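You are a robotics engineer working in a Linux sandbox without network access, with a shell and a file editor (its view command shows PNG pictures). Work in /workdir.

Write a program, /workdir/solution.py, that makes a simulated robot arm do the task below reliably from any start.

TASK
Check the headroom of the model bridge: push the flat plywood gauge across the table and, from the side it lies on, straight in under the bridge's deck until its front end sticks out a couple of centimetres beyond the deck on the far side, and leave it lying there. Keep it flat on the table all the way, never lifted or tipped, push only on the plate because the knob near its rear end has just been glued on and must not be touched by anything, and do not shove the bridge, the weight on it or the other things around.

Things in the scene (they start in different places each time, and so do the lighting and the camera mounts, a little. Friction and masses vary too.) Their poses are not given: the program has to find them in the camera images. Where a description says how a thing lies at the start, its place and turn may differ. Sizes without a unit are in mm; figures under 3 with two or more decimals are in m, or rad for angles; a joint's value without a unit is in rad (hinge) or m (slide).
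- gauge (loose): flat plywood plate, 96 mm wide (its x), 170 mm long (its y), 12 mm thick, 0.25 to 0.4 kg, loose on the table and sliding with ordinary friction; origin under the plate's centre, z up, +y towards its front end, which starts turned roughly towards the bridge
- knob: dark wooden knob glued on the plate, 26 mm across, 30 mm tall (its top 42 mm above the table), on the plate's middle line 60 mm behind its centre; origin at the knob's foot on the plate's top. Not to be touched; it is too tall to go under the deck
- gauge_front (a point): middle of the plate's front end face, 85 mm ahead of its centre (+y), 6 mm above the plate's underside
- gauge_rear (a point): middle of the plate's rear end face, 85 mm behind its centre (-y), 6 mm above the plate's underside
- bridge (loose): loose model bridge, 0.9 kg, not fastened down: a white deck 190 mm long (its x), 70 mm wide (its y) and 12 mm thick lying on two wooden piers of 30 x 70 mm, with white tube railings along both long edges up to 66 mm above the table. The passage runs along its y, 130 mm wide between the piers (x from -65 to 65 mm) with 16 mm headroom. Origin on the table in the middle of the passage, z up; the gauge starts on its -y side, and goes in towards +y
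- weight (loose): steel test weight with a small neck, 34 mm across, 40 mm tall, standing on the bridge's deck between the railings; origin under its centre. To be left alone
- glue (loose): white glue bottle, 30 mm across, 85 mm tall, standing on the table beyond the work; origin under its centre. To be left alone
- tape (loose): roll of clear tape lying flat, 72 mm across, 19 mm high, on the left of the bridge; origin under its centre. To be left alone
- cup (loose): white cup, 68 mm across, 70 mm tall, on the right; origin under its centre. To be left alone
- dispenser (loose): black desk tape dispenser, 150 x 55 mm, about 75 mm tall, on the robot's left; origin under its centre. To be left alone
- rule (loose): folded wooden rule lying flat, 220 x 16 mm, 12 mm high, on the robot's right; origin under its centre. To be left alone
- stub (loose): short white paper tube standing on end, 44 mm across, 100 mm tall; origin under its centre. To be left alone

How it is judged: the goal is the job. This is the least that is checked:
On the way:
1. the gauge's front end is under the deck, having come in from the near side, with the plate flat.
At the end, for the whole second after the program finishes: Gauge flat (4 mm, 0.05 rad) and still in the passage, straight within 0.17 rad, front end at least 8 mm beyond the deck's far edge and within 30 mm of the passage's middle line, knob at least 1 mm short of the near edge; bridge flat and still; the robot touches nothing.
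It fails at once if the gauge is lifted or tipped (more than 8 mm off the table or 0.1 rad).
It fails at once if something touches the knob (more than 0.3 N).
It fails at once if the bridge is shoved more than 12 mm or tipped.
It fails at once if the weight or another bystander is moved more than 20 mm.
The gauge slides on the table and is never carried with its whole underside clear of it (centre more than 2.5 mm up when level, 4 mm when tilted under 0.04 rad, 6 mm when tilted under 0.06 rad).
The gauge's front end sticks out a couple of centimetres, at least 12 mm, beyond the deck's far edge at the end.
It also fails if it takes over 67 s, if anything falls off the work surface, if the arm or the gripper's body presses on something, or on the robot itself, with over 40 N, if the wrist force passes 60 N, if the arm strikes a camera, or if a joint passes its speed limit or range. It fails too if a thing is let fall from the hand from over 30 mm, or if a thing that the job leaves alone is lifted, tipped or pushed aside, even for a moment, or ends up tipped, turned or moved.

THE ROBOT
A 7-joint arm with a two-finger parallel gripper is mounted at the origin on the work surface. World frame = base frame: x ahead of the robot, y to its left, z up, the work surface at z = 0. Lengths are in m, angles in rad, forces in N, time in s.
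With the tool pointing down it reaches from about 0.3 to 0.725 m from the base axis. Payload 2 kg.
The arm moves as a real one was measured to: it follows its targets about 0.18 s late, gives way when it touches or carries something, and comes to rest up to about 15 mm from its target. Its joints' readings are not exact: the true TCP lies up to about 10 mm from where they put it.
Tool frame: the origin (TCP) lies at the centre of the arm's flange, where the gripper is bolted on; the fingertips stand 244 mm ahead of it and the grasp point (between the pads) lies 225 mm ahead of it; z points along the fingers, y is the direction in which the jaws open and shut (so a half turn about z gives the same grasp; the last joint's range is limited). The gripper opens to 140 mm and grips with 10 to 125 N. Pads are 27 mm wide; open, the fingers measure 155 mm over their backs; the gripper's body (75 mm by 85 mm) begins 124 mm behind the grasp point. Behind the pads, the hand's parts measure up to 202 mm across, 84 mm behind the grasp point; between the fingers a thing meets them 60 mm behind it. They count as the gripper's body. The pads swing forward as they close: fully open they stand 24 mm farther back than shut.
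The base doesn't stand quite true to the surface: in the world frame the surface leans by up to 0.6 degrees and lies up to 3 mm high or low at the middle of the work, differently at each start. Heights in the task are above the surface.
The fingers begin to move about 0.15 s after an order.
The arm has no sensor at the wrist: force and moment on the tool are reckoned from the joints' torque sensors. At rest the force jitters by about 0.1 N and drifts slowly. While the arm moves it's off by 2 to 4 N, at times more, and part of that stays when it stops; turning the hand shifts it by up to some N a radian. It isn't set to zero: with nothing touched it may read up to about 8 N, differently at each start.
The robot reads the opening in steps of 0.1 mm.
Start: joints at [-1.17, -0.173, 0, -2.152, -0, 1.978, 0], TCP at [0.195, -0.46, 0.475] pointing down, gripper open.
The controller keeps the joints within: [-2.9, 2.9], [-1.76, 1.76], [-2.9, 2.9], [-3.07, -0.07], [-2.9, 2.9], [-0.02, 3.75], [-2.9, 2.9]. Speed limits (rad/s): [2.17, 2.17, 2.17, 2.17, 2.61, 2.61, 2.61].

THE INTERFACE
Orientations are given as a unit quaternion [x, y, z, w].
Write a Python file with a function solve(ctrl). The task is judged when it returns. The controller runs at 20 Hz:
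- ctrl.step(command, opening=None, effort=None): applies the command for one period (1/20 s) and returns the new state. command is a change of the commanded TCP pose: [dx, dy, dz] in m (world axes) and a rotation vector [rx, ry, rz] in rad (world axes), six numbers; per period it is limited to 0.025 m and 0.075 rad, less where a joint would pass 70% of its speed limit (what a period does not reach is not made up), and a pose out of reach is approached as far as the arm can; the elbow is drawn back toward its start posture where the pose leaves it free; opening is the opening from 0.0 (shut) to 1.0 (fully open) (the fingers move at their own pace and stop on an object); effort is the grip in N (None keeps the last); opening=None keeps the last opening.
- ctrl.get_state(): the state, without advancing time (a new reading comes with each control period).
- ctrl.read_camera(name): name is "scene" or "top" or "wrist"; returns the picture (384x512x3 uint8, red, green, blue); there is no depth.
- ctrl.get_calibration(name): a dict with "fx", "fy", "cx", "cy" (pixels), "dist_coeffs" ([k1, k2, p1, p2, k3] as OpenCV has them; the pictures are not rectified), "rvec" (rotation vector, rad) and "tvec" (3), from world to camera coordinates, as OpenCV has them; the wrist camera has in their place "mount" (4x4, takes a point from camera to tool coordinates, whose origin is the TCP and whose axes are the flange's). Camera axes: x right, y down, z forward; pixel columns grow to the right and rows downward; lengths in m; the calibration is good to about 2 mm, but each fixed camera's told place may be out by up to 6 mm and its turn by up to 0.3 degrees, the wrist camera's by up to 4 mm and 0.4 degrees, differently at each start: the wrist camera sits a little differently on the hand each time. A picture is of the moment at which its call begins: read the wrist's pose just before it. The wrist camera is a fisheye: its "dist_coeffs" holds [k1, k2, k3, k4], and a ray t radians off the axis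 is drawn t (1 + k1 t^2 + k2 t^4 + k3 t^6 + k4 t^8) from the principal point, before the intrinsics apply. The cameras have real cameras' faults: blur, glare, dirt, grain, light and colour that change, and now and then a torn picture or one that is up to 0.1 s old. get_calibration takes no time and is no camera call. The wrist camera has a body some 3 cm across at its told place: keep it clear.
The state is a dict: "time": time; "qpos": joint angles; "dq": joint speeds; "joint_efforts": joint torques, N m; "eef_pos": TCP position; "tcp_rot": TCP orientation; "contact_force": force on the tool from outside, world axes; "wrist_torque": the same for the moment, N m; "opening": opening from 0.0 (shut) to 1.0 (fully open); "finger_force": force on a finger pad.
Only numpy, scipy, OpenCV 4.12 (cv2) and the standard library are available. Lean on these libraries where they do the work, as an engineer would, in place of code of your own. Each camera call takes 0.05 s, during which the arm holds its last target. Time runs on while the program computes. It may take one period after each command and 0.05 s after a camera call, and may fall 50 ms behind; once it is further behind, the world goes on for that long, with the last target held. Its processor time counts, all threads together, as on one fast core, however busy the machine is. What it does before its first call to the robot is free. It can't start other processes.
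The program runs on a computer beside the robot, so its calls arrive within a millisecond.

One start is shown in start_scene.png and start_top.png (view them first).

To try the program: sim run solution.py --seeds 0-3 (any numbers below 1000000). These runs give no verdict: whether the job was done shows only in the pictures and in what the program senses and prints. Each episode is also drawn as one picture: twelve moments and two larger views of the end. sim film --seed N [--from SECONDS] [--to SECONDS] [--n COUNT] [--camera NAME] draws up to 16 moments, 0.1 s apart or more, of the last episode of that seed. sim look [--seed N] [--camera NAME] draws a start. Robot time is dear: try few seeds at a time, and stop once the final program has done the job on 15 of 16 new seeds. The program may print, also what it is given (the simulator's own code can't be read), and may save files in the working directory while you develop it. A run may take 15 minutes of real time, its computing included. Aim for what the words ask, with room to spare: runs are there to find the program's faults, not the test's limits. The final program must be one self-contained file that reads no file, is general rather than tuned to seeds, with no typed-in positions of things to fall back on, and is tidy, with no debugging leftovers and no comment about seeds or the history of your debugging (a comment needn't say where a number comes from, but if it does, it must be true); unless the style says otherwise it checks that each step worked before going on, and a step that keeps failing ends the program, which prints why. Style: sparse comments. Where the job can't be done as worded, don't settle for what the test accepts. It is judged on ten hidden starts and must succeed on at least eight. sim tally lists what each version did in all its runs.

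View /workdir/start_scene.png

View /workdir/start_top.png

```bash
cd /workdir; ls -la; sim --help; sim run --help; sim look --help; sim film --help; nproc; python3 -c "import cv2,scipy,numpy;print(cv2.__version__,scipy.__version__,numpy.__version__)"
```

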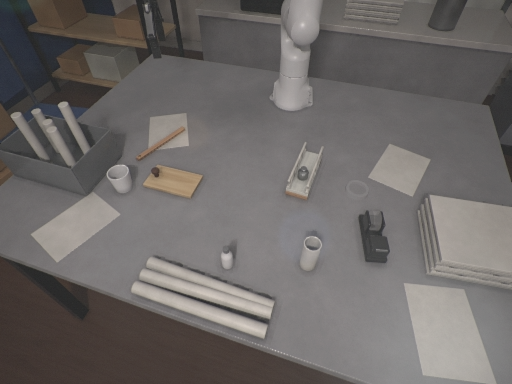

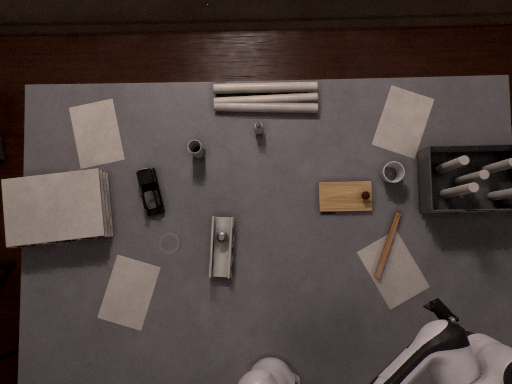

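```text
total 512
drwxr-xr-x  3 agent agent   4096 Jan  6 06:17 .
drwxr-xr-x 23 root  root    4096 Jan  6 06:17 ..
drwxr-xr-x  2 agent agent   4096 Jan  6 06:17 pics
-rw-r--r--  1 agent agent 229226 Jan  1  1970 start_scene.png
-rw-r--r--  1 agent agent 279058 Jan  1  1970 start_top.png
usage: sim [-h] {run,look,film,tally} ...

positional arguments:
  {run,look,film,tally}

options:
  -h, --help            show this help message and exit
usage: sim run [-h] [--seeds SEEDS] [--film] program

positional arguments:
  program

options:
  -h, --help     show this help message and exit
  --seeds SEEDS
  --film
usage: sim look [-h] [--seed SEED] [--camera CAMERA]

options:
  -h, --help       show this help message and exit
  --seed SEED
  --camera CAMERA
usage: sim film [-h] [--seed SEED] [--from START] [--to STOP] [--n N]
                [--camera CAMERA]

options:
  -h, --help       show this help message and exit
  --seed SEED
  --from START
  --to STOP
  --n N
  --camera CAMERA
4
4.12.0 1.16.1 2.3.5
```

```bash
cd /workdir; for s in 1 2 3 4 5 6; do sim look --seed $s --camera top; done; sim look --seed 1 --camera wrist; ls pics
```

```text
picture: /workdir/pics/look_1.png
picture: /workdir/pics/look_2.png
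picture: /workdir/pics/look_3.png
picture: /workdir/pics/look_4.png
picture: /workdir/pics/look_5.png
picture: /workdir/pics/look_6.png
picture: /workdir/pics/look_7.png
look_1.png
look_2.png
look_3.png
look_4.png
look_5.png
look_6.png
look_7.png
```

```bash
cd /workdir; python3 -c "
import cv2,numpy as np
I=[cv2.imread(f'pics/look_{i}.png') for i in range(1,8)]
print([i.shape for i in I])
cv2.imwrite('m.png',np.vstack([np.hstack(I[:3]),np.hstack(I[3:6])]))"
```

View /workdir/m.png

View /workdir/pics/look_7.png

```text
[(384, 512, 3), (384, 512, 3), (384, 512, 3), (384, 512, 3), (384, 512, 3), (384, 512, 3), (384, 512, 3)]
```

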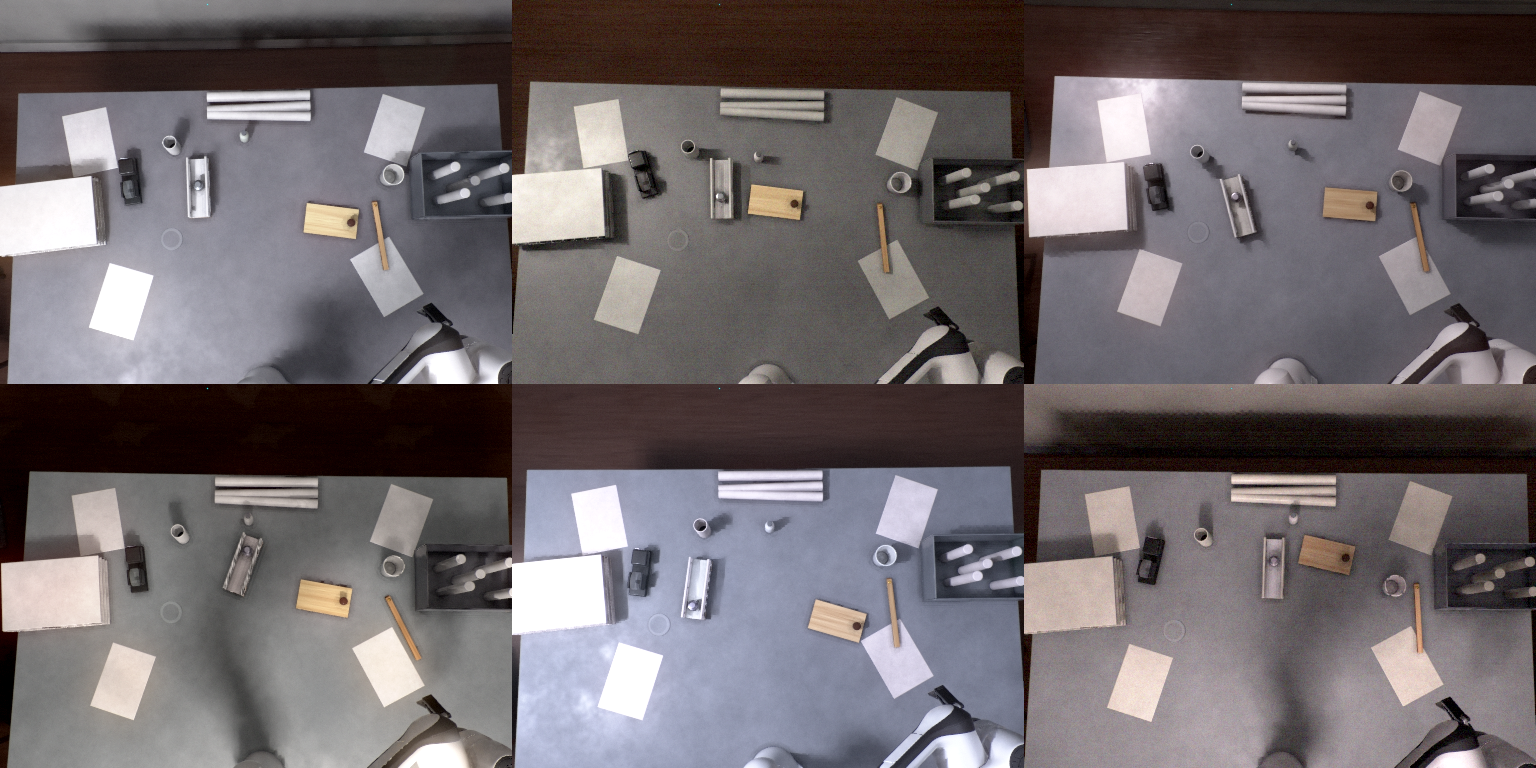

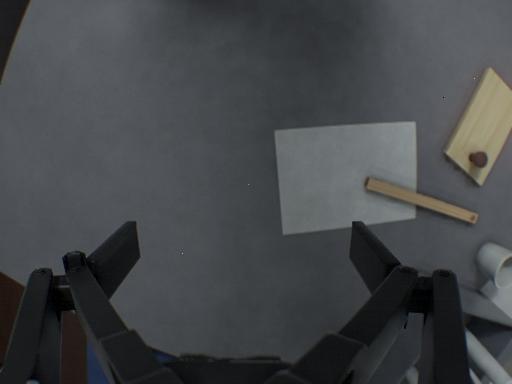

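```bash
cd /workdir; mkdir -p dev; cat > dev/grab.py <<'E'
import numpy as np, pickle, os, time
def solve(ctrl):
    d={'state':ctrl.get_state()}
    for n in ('scene','top','wrist'):
        d[n]=[ctrl.read_camera(n) for _ in range(2)]
        d['cal_'+n]=ctrl.get_calibration(n)
        print(n,d['cal_'+n])
    print(d['state'])
    pickle.dump(d,open('/workdir/dev/grab_%d.pkl'%time.time_ns(),'wb'))
E
sim run dev/grab.py --seeds 1-3; ls dev
for s in $(seq 7 30); do sim look --seed $s --camera top >/dev/null; done; ls pics
python3 -c "
import cv2,numpy as np,glob
F=sorted(glob.glob('pics/look_*.png'),key=lambda s:int(s[10:-4]))[7:]
I=[cv2.imread(f)[70:310,90:470] for f in F]
cv2.imwrite('m.png',np.vstack([np.hstack(I[i:i+4]) for i in range(0,24,4)]))"
```

View /workdir/m.png

```text
seed 1: ran (1.6 s)
  peaks (forces smoothed over 0.04 s; joint_speed as a share of its limit): {'wrist_N': 0.08, 'joint_speed': 0.0}
  printed:
    scene {'fx': 314.92800000000005, 'fy': 314.112, 'cx': 248.756, 'cy': 193.3, 'dist_coeffs': array([-0.05142,  0.05377, -0.00019,  0.00067, -0.01749]), 'rvec': array([ 1.55215508,  2.09700455, -0.76628307]), 'tvec': array([ 0.16059044, -0.41080104,  1.30684236])}
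    top {'fx': 485.28000000000003, 'fy': 485.28000000000003, 'cx': 262.46, 'cy': 194.38, 'dist_coeffs': array([0.0331, 0.    , 0.    , 0.    , 0.    ]), 'rvec': array([ 2.14757269, -2.19157654,  0.10477381]), 'tvec': array([0.01552236, 0.60388725, 1.52995014])}
    wrist {'fx': 335.44000000000005, 'fy': 335.20000000000005, 'cx': 255.5, 'cy': 191.5, 'dist_coeffs': array([-0.012,  0.   ,  0.   ,  0.   ]), 'mount': array([[-1.80591484e-06,  9.71586090e-01,  2.36686437e-01,
            -7.97898541e-02],
           [-9.99999968e-01,  5.77773693e-05, -2.44803225e-04,
            -4.58318220e-03],
           [-2.51522528e-04, -2.36686430e-01,  9.71586059e-01,
             1.98331850e-02],
           [ 0.00000000e+00,  0.00000000e+00,  0.00000000e+00,
             1.00000000e+00]])}
    {'time': 0.0, 'qpos': array([-1.16999731e+00, -1.74338514e-01,  2.74398521e-06, -2.15074808e+00,
            3.96189312e-06,  1.97809788e+00, -6.08020127e-06]), 'dq': array([-0.00156642,  0.00044602,  0.00202121,  0.00160731,  0.00125785,
            0.00101112,  0.00066745]), 'joint_efforts': array([  0.98807778, -26.15397761,   0.88376022,  23.58700287,
             0.76724342,   2.25857214,   0.09109815]), 'eef_pos': array([ 0.19508372, -0.46038616,  0.47598921]), 'tcp_rot': array([ 8.33714523e-01, -5.52195057e-01,  7.04658104e-04,  4.64825323e-04]), 'contact_force': array([-0.12057944, -3.5347051 , -1.04570765]), 'wrist_torque': array([-0.0064152 ,  0.00846688, -0.04427027]), 'finger_force': 0.0, 'opening': 1.0}
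seed 2: ran (1.6 s)
  peaks (forces smoothed over 0.04 s; joint_speed as a share of its limit): {'wrist_N': 0.07, 'joint_speed': 0.0}
  printed:
    scene {'fx': 314.92800000000005, 'fy': 314.112, 'cx': 248.756, 'cy': 193.3, 'dist_coeffs': array([-0.05142,  0.05377, -0.00019,  0.00067, -0.01749]), 'rvec': array([ 1.51851681,  2.15968672, -0.78782873]), 'tvec': array([ 0.21889781, -0.41433622,  1.32588232])}
    top {'fx': 485.28000000000003, 'fy': 485.28000000000003, 'cx': 262.46, 'cy': 194.38, 'dist_coeffs': array([0.0331, 0.    , 0.    , 0.    , 0.    ]), 'rvec': array([ 2.1890361 , -2.15590671,  0.12919545]), 'tvec': array([-0.0209934 ,  0.61156749,  1.52904379])}
    wrist {'fx': 335.44000000000005, 'fy': 335.20000000000005, 'cx': 255.5, 'cy': 191.5, 'dist_coeffs': array([-0.012,  0.   ,  0.   ,  0.   ]), 'mount': array([[-1.80591484e-06,  9.71586090e-01,  2.36686437e-01,
            -7.97854070e-02],
           [-9.99999968e-01,  5.77773693e-05, -2.44803225e-04,
            -4.58142957e-03],
           [-2.51522528e-04, -2.36686430e-01,  9.71586059e-01,
             1.98297430e-02],
           [ 0.00000000e+00,  0.00000000e+00,  0.00000000e+00,
             1.00000000e+00]])}
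    {'time': 0.0, 'qpos': array([-1.16997816e+00, -1.74334268e-01,  5.58411082e-05, -2.15073401e+00,
           -1.14851504e-05,  1.97811226e+00,  3.60508719e-06]), 'dq': array([ 0.00110943,  0.0008298 ,  0.00094662, -0.00143784,  0.00076064,
            0.0005481 ,  0.00017685]), 'joint_efforts': array([ 5.28003273e-04, -2.69631519e+01, -1.35414308e-01,  2.53804316e+01,
            4.13594900e-01,  2.80276855e+00,  1.50333595e-01]), 'eef_pos': array([ 0.19511876, -0.46037643,  0.47599501]), 'tcp_rot': array([ 8.33733255e-01, -5.52166756e-01,  7.08303719e-04,  4.81230917e-04]), 'contact_force': array([-0.17676913, -0.32964898, -3.69830844]), 'wrist_torque': array([ 0.10177501, -0.27621601,  0.01837125]), 'finger_force': 0.0, 'opening': 1.0}
seed 3: ran (1.6 s)
  peaks (forces smoothed over 0.04 s; joint_speed as a share of its limit): {'wrist_N': 0.14, 'joint_speed': 0.0}
  printed:
    scene {'fx': 314.92800000000005, 'fy': 314.112, 'cx': 248.756, 'cy': 193.3, 'dist_coeffs': array([-0.05142,  0.05377, -0.00019,  0.00067, -0.01749]), 'rvec': array([ 1.53825597,  2.15347103, -0.76940951]), 'tvec': array([ 0.20876697, -0.42219102,  1.31898748])}
    top {'fx': 485.28000000000003, 'fy': 485.28000000000003, 'cx': 262.46, 'cy': 194.38, 'dist_coeffs': array([0.0331, 0.    , 0.    , 0.    , 0.    ]), 'rvec': array([ 2.1956202 , -2.14551848,  0.08944997]), 'tvec': array([-0.00239843,  0.58785492,  1.53628897])}
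    wrist {'fx': 335.44000000000005, 'fy': 335.20000000000005, 'cx': 255.5, 'cy': 191.5, 'dist_coeffs': array([-0.012,  0.   ,  0.   ,  0.   ]), 'mount': array([[-1.80591484e-06,  9.71586090e-01,  2.36686437e-01,
            -7.97881564e-02],
           [-9.99999968e-01,  5.77773693e-05, -2.44803225e-04,
            -4.58194074e-03],
           [-2.51522528e-04, -2.36686430e-01,  9.71586059e-01,
             1.98346386e-02],
           [ 0.00000000e+00,  0.00000000e+00,  0.00000000e+00,
             1.00000000e+00]])}
    {'time': 0.0, 'qpos': array([-1.16999174e+00, -1.74344483e-01,  6.55113632e-05, -2.15073681e+00,
            2.32449705e-05,  1.97809089e+00,  8.12887476e-06]), 'dq': array([ 0.00018212,  0.00133075, -0.00081526, -0.00056639,  0.00010865,
           -0.00091547, -0.00029685]), 'joint_efforts': array([ -1.18820735, -24.3378468 ,  -1.42476657,  22.7857774 ,
             0.47922611,   2.30948112,   0.20765507]), 'eef_pos': array([ 0.19511748, -0.46037235,  0.47599691]), 'tcp_rot': array([ 8.33727099e-01, -5.52176062e-01,  7.10833804e-04,  4.64781426e-04]), 'contact_force': array([1.51364716, 0.81475608, 1.74464247]), 'wrist_torque': array([-0.01781421, -0.11567539,  0.06375219]), 'finger_force': 0.0, 'opening': 1.0}
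3 run
grab.py
grab_1799216397602067930.pkl
grab_1799216398369720595.pkl
grab_1799216398944631511.pkl
look_1.png
look_10.png
look_11.png
look_12.png
look_13.png
look_14.png
look_15.png
look_16.png
look_17.png
look_18.png
look_19.png
look_2.png
look_20.png
look_21.png
look_22.png
look_23.png
look_24.png
look_25.png
look_26.png
look_27.png
look_28.png
look_29.png
look_3.png
look_30.png
look_31.png
look_4.png
look_5.png
look_6.png
look_7.png
look_8.png
look_9.png
```

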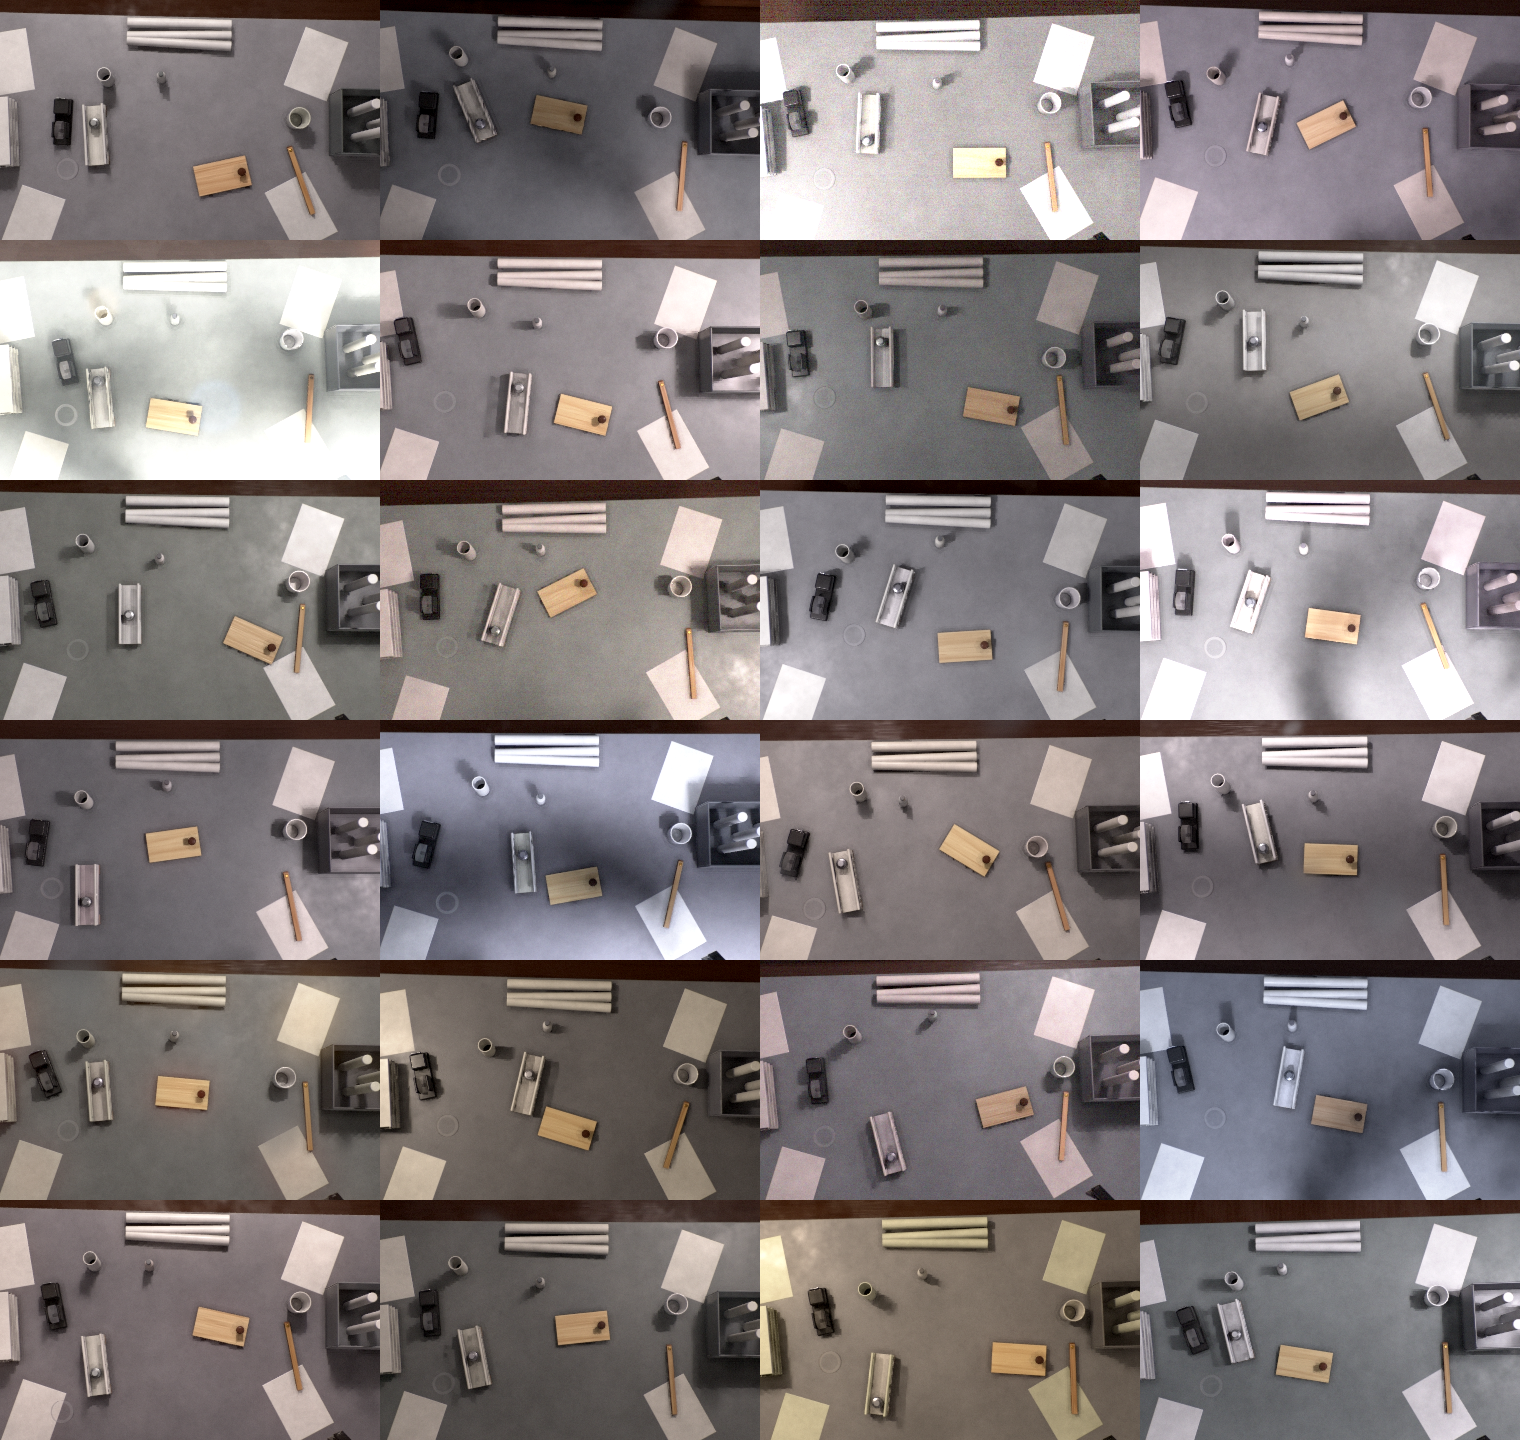

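```bash
cd /workdir; cat > dev/rect.py <<'E'
import cv2,numpy as np,pickle,glob
rows=[]
for f in sorted(glob.glob('dev/grab_*.pkl'))[:3]:
    d=pickle.load(open(f,'rb')); r=[]
    for n in ('top','scene'):
        c=d['cal_'+n]; K=np.array([[c['fx'],0,c['cx']],[0,c['fy'],c['cy']],[0,0,1]])
        X,Y=np.meshgrid(np.arange(.9,.3,-.00125),np.arange(.45,-.55,-.00125),indexing='ij')
        P=np.stack([X,Y,0*X+.012],-1).reshape(-1,3)
        uv=cv2.projectPoints(P,c['rvec'],c['tvec'],K,c['dist_coeffs'])[0].reshape(*X.shape,2).astype('f4')
        r.append(cv2.remap(d[n][0],uv,None,cv2.INTER_CUBIC)[...,::-1])
        R=cv2.Rodrigues(c['rvec'])[0]; print(n,-R.T@c['tvec'])
    rows.append(np.hstack(r))
cv2.imwrite('m.png',np.vstack(rows))
E
python3 dev/rect.py
```

View /workdir/m.png

```text
top [ 0.44588927 -0.00394609  1.58332881]
scene [1.16210649 0.1855287  0.7593711 ]
top [0.44580615 0.00641317 1.58544825]
scene [1.16906768 0.19790953 0.7560868 ]
top [4.50267677e-01 1.32797816e-03 1.58206367e+00]
scene [1.15990463 0.17597615 0.72528434]
```

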